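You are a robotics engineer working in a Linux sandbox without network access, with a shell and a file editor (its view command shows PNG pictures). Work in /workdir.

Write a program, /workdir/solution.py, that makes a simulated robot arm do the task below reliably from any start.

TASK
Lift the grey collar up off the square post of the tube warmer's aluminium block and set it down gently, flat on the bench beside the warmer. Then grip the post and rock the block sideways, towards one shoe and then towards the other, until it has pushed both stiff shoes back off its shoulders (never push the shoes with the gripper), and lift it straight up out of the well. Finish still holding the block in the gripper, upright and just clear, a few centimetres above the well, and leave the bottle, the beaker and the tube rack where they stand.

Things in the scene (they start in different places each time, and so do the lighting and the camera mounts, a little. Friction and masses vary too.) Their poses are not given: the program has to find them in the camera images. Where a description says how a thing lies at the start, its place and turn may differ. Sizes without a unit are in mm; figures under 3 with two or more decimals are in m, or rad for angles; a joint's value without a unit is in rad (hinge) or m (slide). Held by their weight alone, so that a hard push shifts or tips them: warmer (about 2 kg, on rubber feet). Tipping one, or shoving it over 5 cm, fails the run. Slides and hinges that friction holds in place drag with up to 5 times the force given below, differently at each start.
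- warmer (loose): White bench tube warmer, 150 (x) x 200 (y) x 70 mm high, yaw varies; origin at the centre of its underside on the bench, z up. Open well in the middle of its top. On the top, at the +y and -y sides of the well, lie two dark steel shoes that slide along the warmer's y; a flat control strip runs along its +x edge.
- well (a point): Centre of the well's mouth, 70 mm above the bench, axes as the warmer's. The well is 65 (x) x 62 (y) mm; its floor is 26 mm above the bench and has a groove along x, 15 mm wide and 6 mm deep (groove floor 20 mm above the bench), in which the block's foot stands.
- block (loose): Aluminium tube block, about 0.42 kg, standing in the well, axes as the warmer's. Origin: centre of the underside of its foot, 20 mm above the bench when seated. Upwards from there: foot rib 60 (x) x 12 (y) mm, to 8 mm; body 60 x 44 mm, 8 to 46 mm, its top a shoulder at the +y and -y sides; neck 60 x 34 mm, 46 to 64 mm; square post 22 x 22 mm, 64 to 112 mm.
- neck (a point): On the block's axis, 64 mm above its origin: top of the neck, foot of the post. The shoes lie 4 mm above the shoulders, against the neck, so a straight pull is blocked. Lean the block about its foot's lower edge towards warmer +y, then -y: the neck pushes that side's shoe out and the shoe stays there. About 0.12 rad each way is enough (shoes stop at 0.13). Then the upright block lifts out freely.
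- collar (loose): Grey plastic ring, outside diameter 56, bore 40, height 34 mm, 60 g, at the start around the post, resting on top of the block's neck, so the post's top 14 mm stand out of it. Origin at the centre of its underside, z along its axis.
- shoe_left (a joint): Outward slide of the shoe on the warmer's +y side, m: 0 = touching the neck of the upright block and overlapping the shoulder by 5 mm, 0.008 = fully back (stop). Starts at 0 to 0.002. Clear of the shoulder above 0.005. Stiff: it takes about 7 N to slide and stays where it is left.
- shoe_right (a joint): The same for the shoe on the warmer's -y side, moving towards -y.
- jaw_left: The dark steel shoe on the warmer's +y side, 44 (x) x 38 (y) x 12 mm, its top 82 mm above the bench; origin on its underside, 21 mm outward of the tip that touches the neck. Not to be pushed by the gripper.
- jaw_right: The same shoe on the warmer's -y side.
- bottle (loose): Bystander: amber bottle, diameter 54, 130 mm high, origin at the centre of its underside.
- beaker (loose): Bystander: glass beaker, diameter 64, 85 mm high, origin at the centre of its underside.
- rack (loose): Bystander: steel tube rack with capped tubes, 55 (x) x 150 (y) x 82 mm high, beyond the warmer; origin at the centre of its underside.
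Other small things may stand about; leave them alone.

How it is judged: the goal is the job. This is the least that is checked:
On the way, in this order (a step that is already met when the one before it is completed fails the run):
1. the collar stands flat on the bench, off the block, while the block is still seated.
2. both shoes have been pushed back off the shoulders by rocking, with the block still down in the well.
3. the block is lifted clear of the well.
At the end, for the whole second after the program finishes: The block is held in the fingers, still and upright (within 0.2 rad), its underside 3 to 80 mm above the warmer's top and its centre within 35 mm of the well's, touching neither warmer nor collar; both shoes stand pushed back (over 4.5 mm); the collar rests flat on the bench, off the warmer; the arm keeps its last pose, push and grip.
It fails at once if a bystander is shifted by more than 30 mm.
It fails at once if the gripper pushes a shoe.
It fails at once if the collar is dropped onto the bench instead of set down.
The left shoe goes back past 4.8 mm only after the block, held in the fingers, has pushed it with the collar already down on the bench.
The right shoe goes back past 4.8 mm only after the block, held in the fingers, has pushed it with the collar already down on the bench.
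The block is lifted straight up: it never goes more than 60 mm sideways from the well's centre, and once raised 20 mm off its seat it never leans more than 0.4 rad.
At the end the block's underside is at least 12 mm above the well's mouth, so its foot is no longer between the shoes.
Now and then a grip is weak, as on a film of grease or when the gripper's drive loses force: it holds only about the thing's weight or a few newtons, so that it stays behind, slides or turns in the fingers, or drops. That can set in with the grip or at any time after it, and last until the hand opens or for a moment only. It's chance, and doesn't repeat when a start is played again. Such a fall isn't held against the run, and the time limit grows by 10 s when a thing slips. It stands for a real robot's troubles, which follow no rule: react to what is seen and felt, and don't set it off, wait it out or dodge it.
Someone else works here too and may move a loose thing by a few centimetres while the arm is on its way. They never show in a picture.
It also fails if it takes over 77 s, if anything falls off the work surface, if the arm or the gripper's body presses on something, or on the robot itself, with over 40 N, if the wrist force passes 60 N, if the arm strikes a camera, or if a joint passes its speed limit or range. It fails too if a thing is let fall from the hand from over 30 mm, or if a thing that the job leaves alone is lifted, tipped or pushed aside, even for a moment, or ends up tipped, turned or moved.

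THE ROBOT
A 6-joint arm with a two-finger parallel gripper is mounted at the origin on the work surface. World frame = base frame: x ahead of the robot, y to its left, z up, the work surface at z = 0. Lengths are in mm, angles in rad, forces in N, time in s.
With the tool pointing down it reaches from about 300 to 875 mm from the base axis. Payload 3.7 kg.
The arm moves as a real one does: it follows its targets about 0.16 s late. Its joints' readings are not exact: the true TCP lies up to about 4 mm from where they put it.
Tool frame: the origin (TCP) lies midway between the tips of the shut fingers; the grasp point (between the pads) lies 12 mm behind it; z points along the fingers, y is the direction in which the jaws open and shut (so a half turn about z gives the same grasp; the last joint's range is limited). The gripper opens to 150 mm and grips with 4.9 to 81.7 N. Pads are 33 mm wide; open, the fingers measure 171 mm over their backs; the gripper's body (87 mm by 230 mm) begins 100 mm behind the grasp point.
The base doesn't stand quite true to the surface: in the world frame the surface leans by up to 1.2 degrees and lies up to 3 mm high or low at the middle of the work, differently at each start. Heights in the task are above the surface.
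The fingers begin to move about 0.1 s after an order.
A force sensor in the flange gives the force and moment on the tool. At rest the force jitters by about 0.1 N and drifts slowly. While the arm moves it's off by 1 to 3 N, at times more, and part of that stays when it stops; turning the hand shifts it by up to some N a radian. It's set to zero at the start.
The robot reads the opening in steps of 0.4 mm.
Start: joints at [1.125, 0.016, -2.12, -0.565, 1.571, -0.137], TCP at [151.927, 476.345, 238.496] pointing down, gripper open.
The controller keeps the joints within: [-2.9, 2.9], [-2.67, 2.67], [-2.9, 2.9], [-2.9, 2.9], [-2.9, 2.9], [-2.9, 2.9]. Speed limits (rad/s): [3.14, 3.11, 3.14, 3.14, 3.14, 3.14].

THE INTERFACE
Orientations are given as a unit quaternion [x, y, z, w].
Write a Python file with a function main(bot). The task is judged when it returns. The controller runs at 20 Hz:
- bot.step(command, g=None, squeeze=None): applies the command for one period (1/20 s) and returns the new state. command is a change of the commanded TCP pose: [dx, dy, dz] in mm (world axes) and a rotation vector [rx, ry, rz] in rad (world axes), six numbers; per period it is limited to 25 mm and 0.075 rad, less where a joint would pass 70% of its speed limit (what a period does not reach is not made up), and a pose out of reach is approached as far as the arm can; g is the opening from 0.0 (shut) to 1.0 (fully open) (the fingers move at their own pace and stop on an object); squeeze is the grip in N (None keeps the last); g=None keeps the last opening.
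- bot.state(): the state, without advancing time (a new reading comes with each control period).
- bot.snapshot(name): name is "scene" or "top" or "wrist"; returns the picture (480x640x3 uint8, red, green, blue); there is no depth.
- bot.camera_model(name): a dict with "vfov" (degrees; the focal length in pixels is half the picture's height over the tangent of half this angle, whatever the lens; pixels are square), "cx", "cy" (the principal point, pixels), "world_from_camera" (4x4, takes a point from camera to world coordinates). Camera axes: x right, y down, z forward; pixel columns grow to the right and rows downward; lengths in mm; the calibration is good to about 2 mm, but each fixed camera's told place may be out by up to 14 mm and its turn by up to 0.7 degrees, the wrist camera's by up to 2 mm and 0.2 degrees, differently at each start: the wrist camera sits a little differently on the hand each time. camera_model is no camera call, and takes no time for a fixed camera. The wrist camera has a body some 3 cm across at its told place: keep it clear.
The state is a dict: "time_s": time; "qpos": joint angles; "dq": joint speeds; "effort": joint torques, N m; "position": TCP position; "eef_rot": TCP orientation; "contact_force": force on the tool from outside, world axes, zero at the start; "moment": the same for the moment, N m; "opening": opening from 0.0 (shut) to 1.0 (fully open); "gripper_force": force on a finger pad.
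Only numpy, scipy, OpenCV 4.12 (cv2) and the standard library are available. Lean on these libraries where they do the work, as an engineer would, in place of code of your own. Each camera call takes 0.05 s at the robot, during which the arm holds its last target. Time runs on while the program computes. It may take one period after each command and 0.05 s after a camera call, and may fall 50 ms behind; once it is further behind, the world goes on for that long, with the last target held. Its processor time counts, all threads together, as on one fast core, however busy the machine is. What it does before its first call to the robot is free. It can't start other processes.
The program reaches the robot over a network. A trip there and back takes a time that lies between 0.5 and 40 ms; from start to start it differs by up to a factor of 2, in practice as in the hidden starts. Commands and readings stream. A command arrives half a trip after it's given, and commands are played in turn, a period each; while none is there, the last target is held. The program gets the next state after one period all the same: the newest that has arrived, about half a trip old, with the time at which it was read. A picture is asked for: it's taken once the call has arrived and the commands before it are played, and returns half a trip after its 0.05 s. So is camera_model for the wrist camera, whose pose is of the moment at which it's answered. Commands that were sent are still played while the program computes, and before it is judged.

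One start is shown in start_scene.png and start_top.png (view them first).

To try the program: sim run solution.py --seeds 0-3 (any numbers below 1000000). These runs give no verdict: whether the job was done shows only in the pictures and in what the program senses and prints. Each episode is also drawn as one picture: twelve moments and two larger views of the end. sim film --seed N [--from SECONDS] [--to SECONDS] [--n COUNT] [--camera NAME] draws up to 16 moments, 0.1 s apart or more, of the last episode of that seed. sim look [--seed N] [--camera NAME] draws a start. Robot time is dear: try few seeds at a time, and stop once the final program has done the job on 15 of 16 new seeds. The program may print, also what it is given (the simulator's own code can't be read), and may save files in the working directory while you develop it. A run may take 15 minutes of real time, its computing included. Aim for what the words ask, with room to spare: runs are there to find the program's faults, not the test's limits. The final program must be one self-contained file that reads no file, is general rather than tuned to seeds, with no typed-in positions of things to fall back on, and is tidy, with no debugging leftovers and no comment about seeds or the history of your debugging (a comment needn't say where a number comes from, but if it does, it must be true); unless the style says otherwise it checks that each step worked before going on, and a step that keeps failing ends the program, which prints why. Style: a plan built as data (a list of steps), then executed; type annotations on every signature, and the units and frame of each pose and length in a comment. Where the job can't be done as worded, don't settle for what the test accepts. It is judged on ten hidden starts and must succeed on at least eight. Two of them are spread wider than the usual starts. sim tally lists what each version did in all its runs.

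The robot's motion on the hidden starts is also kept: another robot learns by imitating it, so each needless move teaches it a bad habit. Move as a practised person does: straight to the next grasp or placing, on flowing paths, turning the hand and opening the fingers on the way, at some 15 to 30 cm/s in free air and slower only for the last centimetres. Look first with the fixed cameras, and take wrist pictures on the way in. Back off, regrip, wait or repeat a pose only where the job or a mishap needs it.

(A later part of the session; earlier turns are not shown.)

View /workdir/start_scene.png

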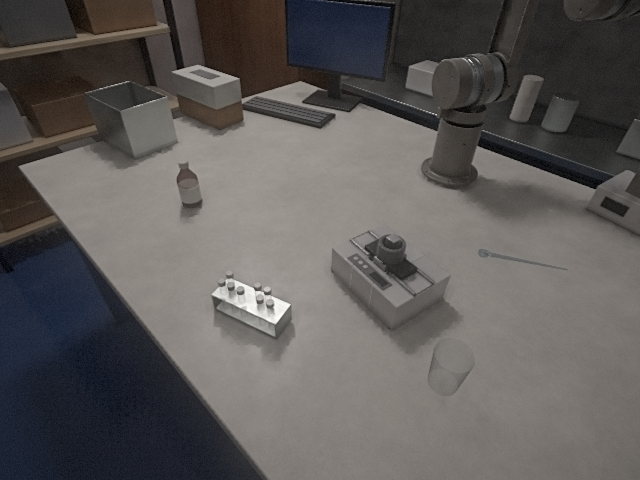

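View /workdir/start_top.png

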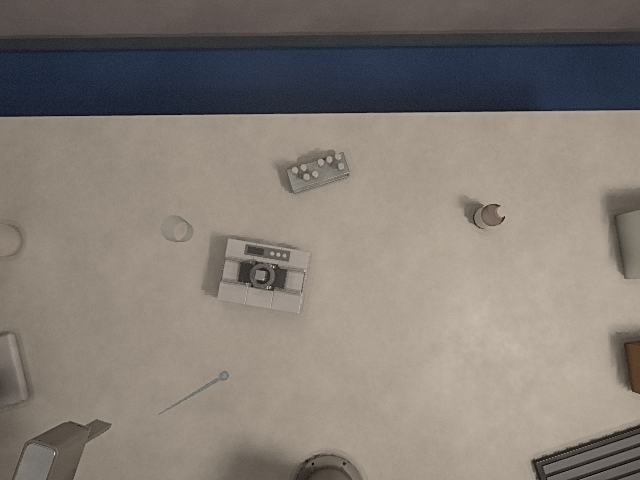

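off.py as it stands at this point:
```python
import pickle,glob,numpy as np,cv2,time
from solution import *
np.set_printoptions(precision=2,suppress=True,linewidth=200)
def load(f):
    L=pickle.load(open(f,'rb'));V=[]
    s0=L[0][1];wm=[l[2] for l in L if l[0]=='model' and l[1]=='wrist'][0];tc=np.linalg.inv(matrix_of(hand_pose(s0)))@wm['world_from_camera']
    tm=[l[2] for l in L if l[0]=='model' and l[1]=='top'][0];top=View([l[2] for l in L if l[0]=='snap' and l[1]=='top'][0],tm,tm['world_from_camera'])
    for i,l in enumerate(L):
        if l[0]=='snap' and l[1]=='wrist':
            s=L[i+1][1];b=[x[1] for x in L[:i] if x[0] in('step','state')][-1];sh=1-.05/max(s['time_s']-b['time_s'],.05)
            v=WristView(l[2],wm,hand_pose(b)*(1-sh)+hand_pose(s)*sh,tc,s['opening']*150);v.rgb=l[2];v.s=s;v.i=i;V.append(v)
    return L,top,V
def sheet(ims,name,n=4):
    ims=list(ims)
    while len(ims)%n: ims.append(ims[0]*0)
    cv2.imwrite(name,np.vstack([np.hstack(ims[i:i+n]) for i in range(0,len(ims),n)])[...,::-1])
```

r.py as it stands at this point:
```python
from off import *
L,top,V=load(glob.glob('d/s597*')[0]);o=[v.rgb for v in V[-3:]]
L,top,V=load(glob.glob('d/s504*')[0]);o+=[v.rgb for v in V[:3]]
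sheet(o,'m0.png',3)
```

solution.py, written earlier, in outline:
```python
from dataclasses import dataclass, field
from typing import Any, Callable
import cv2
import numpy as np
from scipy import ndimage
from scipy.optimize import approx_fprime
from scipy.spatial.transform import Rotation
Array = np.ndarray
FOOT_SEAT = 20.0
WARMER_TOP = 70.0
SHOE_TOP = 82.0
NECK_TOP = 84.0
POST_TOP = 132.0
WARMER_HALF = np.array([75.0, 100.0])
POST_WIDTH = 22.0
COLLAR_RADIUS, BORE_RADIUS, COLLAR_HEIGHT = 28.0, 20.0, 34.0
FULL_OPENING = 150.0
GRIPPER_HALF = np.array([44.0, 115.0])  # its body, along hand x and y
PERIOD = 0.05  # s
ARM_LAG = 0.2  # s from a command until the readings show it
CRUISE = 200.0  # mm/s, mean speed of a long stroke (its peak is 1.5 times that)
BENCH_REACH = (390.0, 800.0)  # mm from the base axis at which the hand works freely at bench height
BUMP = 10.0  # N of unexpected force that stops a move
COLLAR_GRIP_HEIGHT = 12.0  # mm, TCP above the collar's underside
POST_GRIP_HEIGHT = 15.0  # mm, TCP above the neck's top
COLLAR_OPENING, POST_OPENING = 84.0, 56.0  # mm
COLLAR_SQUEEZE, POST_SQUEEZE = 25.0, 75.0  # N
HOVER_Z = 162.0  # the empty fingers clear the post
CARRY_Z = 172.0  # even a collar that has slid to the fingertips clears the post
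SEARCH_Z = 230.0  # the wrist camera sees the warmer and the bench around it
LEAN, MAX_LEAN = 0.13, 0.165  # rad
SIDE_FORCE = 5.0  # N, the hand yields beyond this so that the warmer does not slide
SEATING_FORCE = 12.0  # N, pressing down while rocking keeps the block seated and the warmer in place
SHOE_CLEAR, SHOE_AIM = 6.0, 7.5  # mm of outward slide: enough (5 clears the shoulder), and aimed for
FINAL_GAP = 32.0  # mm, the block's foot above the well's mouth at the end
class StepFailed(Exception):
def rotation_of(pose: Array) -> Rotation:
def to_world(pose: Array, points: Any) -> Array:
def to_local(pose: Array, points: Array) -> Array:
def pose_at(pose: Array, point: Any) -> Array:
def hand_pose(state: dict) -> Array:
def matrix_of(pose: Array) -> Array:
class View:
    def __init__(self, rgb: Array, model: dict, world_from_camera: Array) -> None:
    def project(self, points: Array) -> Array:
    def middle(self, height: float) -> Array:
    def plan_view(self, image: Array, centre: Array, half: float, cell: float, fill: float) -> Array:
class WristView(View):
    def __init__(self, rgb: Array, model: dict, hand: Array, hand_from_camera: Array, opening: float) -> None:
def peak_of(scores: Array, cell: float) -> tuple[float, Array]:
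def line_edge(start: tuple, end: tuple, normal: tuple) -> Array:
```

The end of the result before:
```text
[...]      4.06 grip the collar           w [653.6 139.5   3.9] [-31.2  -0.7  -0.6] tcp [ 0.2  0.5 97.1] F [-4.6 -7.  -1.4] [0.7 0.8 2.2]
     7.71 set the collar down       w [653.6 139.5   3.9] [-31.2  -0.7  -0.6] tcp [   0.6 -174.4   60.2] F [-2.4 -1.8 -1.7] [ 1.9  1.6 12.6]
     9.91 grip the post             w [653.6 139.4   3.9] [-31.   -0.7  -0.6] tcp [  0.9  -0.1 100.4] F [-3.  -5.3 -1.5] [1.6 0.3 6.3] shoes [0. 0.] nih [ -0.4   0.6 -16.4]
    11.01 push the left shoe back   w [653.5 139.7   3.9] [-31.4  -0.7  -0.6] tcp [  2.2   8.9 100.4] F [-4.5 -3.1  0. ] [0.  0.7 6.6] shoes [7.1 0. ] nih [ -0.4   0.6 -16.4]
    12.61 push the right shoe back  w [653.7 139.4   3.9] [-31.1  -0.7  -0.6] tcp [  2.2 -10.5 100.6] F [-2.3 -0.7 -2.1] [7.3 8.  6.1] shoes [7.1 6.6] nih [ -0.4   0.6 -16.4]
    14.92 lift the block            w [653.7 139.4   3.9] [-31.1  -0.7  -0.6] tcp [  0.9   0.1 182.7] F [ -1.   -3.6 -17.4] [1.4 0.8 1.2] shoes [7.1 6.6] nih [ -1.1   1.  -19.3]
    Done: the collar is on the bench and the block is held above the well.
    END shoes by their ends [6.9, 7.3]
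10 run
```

```bash
cd /workdir; cat > r.py <<'E'
from off import *
import solution as S,os
A=[];ag=S.agreement;FE=S.fit_edges;P=[]
S.agreement=lambda v:(A.append(round(ag(v),2)),ag(v))[1]
def fe(v,e,g,*a,**k):
    p,vo=FE(v,e,g,*a,**k);P[:]=[v.project(to_world(p,e[:,:3])),vo];return p,vo
S.fit_edges=fe
o=[]
for f in sorted(glob.glob('d/s*'),key=os.path.getmtime)[-10:]:
  L,top,V=load(f)
  w=match_warmer(top,top.middle(0),360,np.arange(-1.6,1.6,.06),4.)
  for v in V[:3]:w=locate_warmer(v,w,False,True);print(A[-1],end=' ')
  for k in (3,4):
    v=V[k]
    G=[to_world(v.hand,[0,0,21-z]) for z in (0,7,14,21)] if k==3 else [to_world(w,np.r_[to_local(w,v.hand[:3])[:2],34])]
    c=locate_collar(v,G,10 if k==3 else 30);print(f,A[-1],c if c is None else to_local(v.hand if k==3 else w,c),end=' ')
    im=cv2.resize(v.rgb,None,fx=2,fy=2)
    for p,vo in zip(*P): cv2.circle(im,(p*2+.5).astype(int),1,(0,255,0) if vo==1 else (255,0,0) if vo==0 else (0,0,255),-1)
    o.append(im[420:860,350:790])
  print()
sheet(o,'m0.png',4)
E
python3 r.py
```

View /workdir/m0.png

```text
1.0 1.0 1.0 d/s551_1799218315.pkl 0.64 [ 1.48  1.5  22.24] d/s551_1799218315.pkl 0.73 [-134.45    2.1    34.1 ] 
1.0 1.0 1.0 d/s685_1799218317.pkl 0.69 [-0.8   0.63 19.07] d/s685_1799218317.pkl 0.72 [-136.62    0.88   31.52] 
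1.0 0.93 0.95 d/s454_1799218318.pkl 0.8 [-3.57  1.32 18.9 ] d/s454_1799218318.pkl 0.82 [  -2.69 -173.68   31.93] 
0.58 0.92 0.97 d/s514_1799218334.pkl 0.54 [-0.77  3.29 21.39] d/s514_1799218334.pkl 0.46 None 
0.99 1.0 1.0 d/s443_1799218364.pkl 0.75 [ 1.66  0.81 22.71] d/s443_1799218364.pkl 0.66 [   1.67 -174.12   33.18] 
0.82 1.0 1.0 d/s514_1799218372.pkl 0.79 [-0.93  1.05 20.1 ] d/s514_1799218372.pkl 0.68 [-137.16    2.11   34.26] 
0.52 0.92 0.98 d/s450_1799218373.pkl 0.73 [-0.98  1.75 22.51] d/s450_1799218373.pkl 0.69 [  -0.14 -172.49   35.8 ] 
0.99 1.0 0.95 d/s505_1799218382.pkl 0.67 [ 3.24  0.67 22.24] d/s505_1799218382.pkl 0.4 None 
0.97 0.99 0.97 d/s558_1799218410.pkl 0.82 [-1.96  0.8  18.05] d/s558_1799218410.pkl 0.59 [-137.92    0.71   34.61] 
0.95 1.0 0.99 d/s653_1799218411.pkl 0.82 [ 1.65  0.69 20.62] d/s653_1799218411.pkl 0.79 [   2.79 -173.58   34.07]
```

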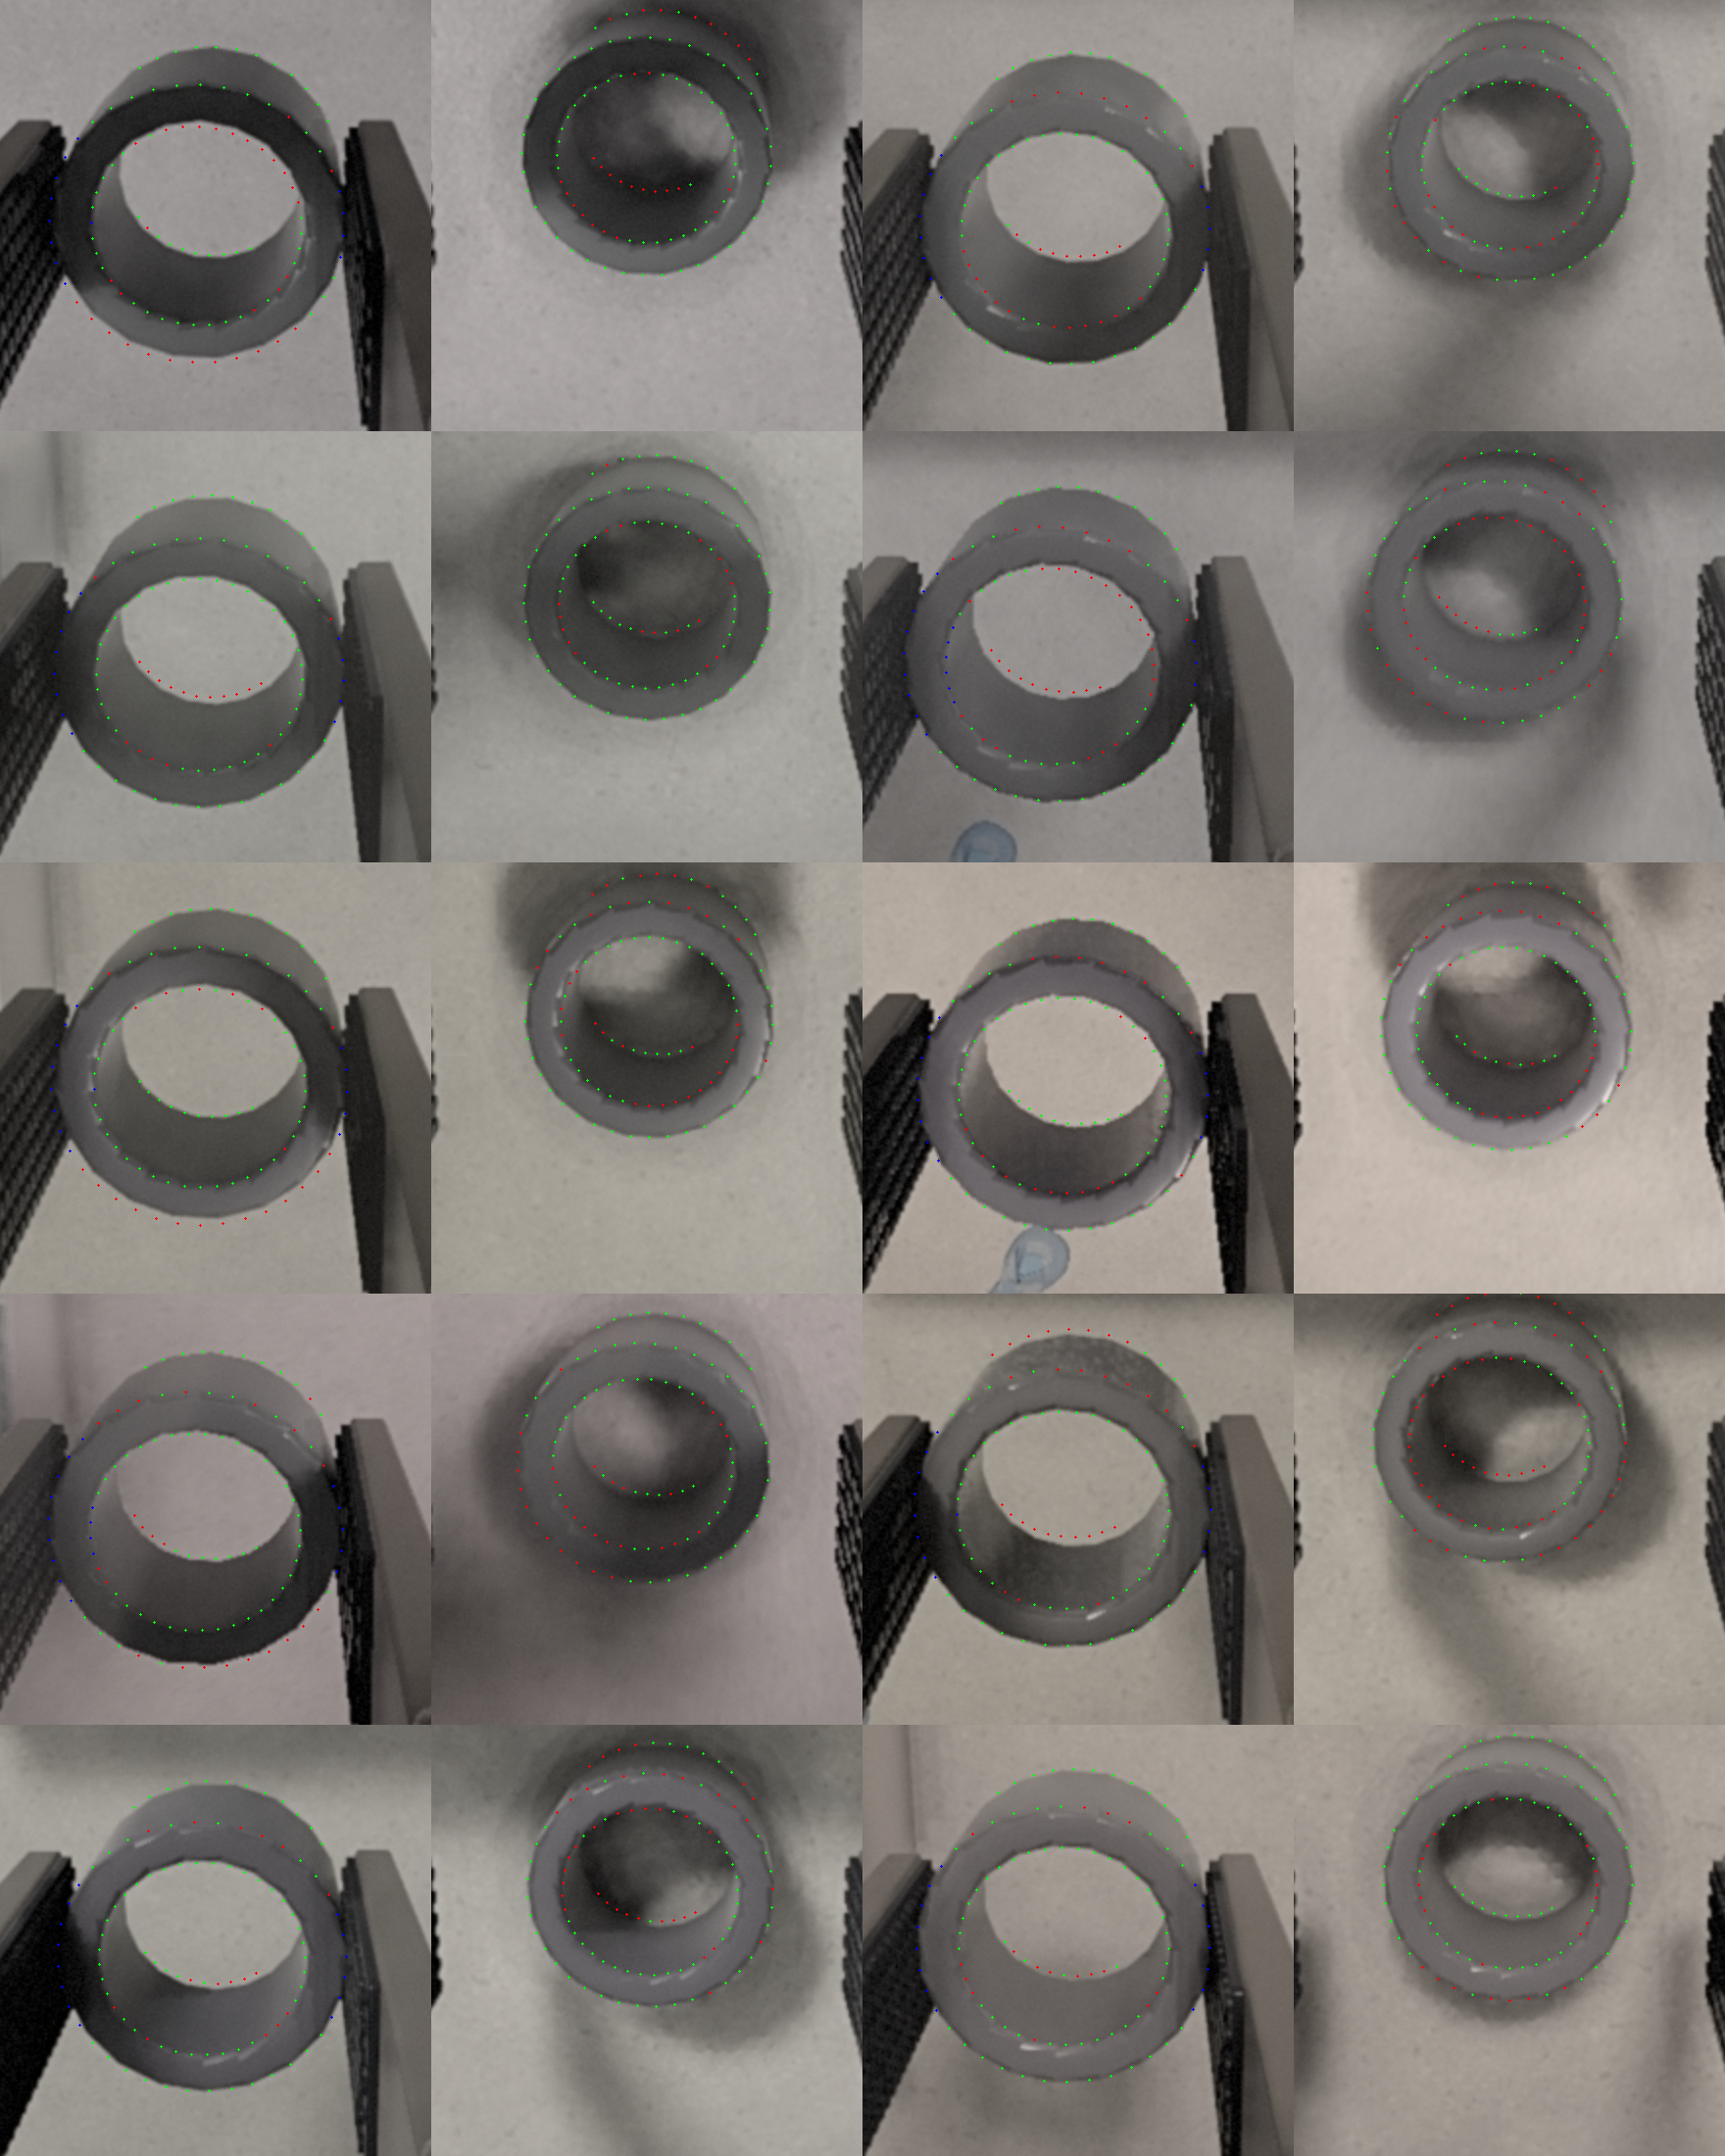

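```bash
cd /workdir; cat > r.py <<'E'
from off import *
import solution as S,os
A=[];ag=S.agreement
S.agreement=lambda v:(A.append(round(ag(v),2)),ag(v))[1]
D=[]
for f in sorted(glob.glob('d/s*'),key=os.path.getmtime)[-10:]:
  L,top,V=load(f)
  w=match_warmer(top,top.middle(0),360,np.arange(-1.6,1.6,.06),4.)
  for v in V[:3]:w=locate_warmer(v,w,False,True)
  D.append((w,V))
L,top,V12=load(glob.glob('d/s597*')[0])
for R in((27.6,19.7),(27.6,20.2),(27.6,20.6),(27.3,20.3),(27.9,20.3),(27.9,20.7)):
  S.RIM_RADII=R;o=[]
  for w,V in D:
    r=[]
    for k in (3,4):
      v=V[k]
      G=[to_world(v.hand,[0,0,21-z]) for z in (0,7,14,21)] if k==3 else [to_world(w,np.r_[to_local(w,v.hand[:3])[:2],34])]
      c=locate_collar(v,G,10 if k==3 else 30);r+=[A[-1],np.nan if c is None else to_local(v.hand if k==3 else w,c)[2]]
    o.append(r)
  o=np.array(o);print(R,o.T,sep='\n')
  print('false',[(locate_collar(v,[v.middle(z+34) for z in (0,70,77,84,132)],190,1.5),A[-1])[1] for v in V12[-3:]+[V[-1] for w,V in D]])
E
python3 r.py
```

```text
(27.6, 19.7)
[[ 0.64  0.69  0.8   0.54  0.75  0.79  0.73  0.67  0.82  0.82]
 [22.24 19.07 18.9  21.39 22.71 20.1  22.51 22.24 18.05 20.62]
 [ 0.73  0.72  0.82  0.46  0.66  0.68  0.69  0.4   0.59  0.79]
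 [34.1  31.52 31.93   nan 33.18 34.26 35.8    nan 34.61 34.07]]
false [0.3, 0.37, 0.27, 0.36, 0.33, 0.84, 0.25, 0.77, 0.27, 0.88, 0.45, 0.4, 0.91]
(27.6, 20.2)
[[ 0.91  0.83  0.89  0.76  0.85  0.83  0.89  0.8   0.9   0.92]
 [19.63 17.93 17.97 21.16 19.05 19.24 19.95 20.04 15.73 19.34]
 [ 0.81  0.82  0.89  0.59  0.76  0.8   0.81  0.59  0.75  0.87]
 [33.61 30.09 31.3  38.14 32.42 33.56 34.48 33.33 33.56 33.16]]
false [0.34, 0.34, 0.23, 0.38, 0.35, 0.88, 0.24, 0.88, 0.25, 0.92, 0.36, 0.38, 0.91]
(27.6, 20.6)
[[ 0.94  0.83  0.91  0.77  0.89  0.81  0.92  0.8   0.84  0.86]
 [18.62 16.62 17.05 20.55 17.64 18.59 18.13 18.95 14.54 18.41]
 [ 0.83  0.86  0.91  0.67  0.8   0.84  0.81  0.77  0.76  0.92]
 [32.31 28.99 30.58 37.22 31.1  31.46 33.2  31.08 32.67 31.83]]
false [0.35, 0.34, 0.26, 0.38, 0.34, 0.91, 0.31, 0.89, 0.34, 0.93, 0.42, 0.36, 0.91]
(27.3, 20.3)
[[ 0.94  0.83  0.91  0.73  0.89  0.84  0.92  0.77  0.88  0.87]
 [20.75 19.02 19.22 22.35 19.93 20.7  20.43 20.94 16.67 20.57]
 [ 0.83  0.86  0.9   0.65  0.8   0.82  0.8   0.74  0.78  0.91]
 [34.95 31.47 33.14 39.44 33.76 34.4  35.44 33.81 35.18 34.79]]
false [0.33, 0.37, 0.3, 0.37, 0.4, 0.9, 0.32, 0.89, 0.27, 0.93, 0.39, 0.33, 0.9]
(27.9, 20.3)
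[[ 0.92  0.85  0.93  0.73  0.83  0.8   0.88  0.78  0.91  0.94]
 [17.96 16.45 16.19 19.88 17.24 17.43 18.77 18.29 14.25 17.71]
 [ 0.8   0.83  0.9   0.56  0.71  0.78  0.79  0.57  0.73  0.85]
 [31.36 28.16 29.14 36.45 30.56 31.5  32.72 31.7  31.72 31.01]]
false [0.38, 0.32, 0.24, 0.33, 0.35, 0.86, 0.25, 0.85, 0.31, 0.91, 0.44, 0.37, 0.91]
(27.9, 20.7)
[[ 0.95  0.82  0.92  0.82  0.88  0.81  0.91  0.83  0.88  0.88]
 [16.81 15.09 15.31 18.53 15.78 16.93 16.72 17.19 12.8  16.48]
 [ 0.84  0.88  0.9   0.68  0.77  0.8   0.81  0.71  0.78  0.91]
 [30.29 26.82 28.49 35.6  29.3  30.21 31.33 29.58 30.83 29.74]]
false [0.32, 0.33, 0.29, 0.36, 0.35, 0.9, 0.25, 0.85, 0.32, 0.92, 0.4, 0.35, 0.89]
```

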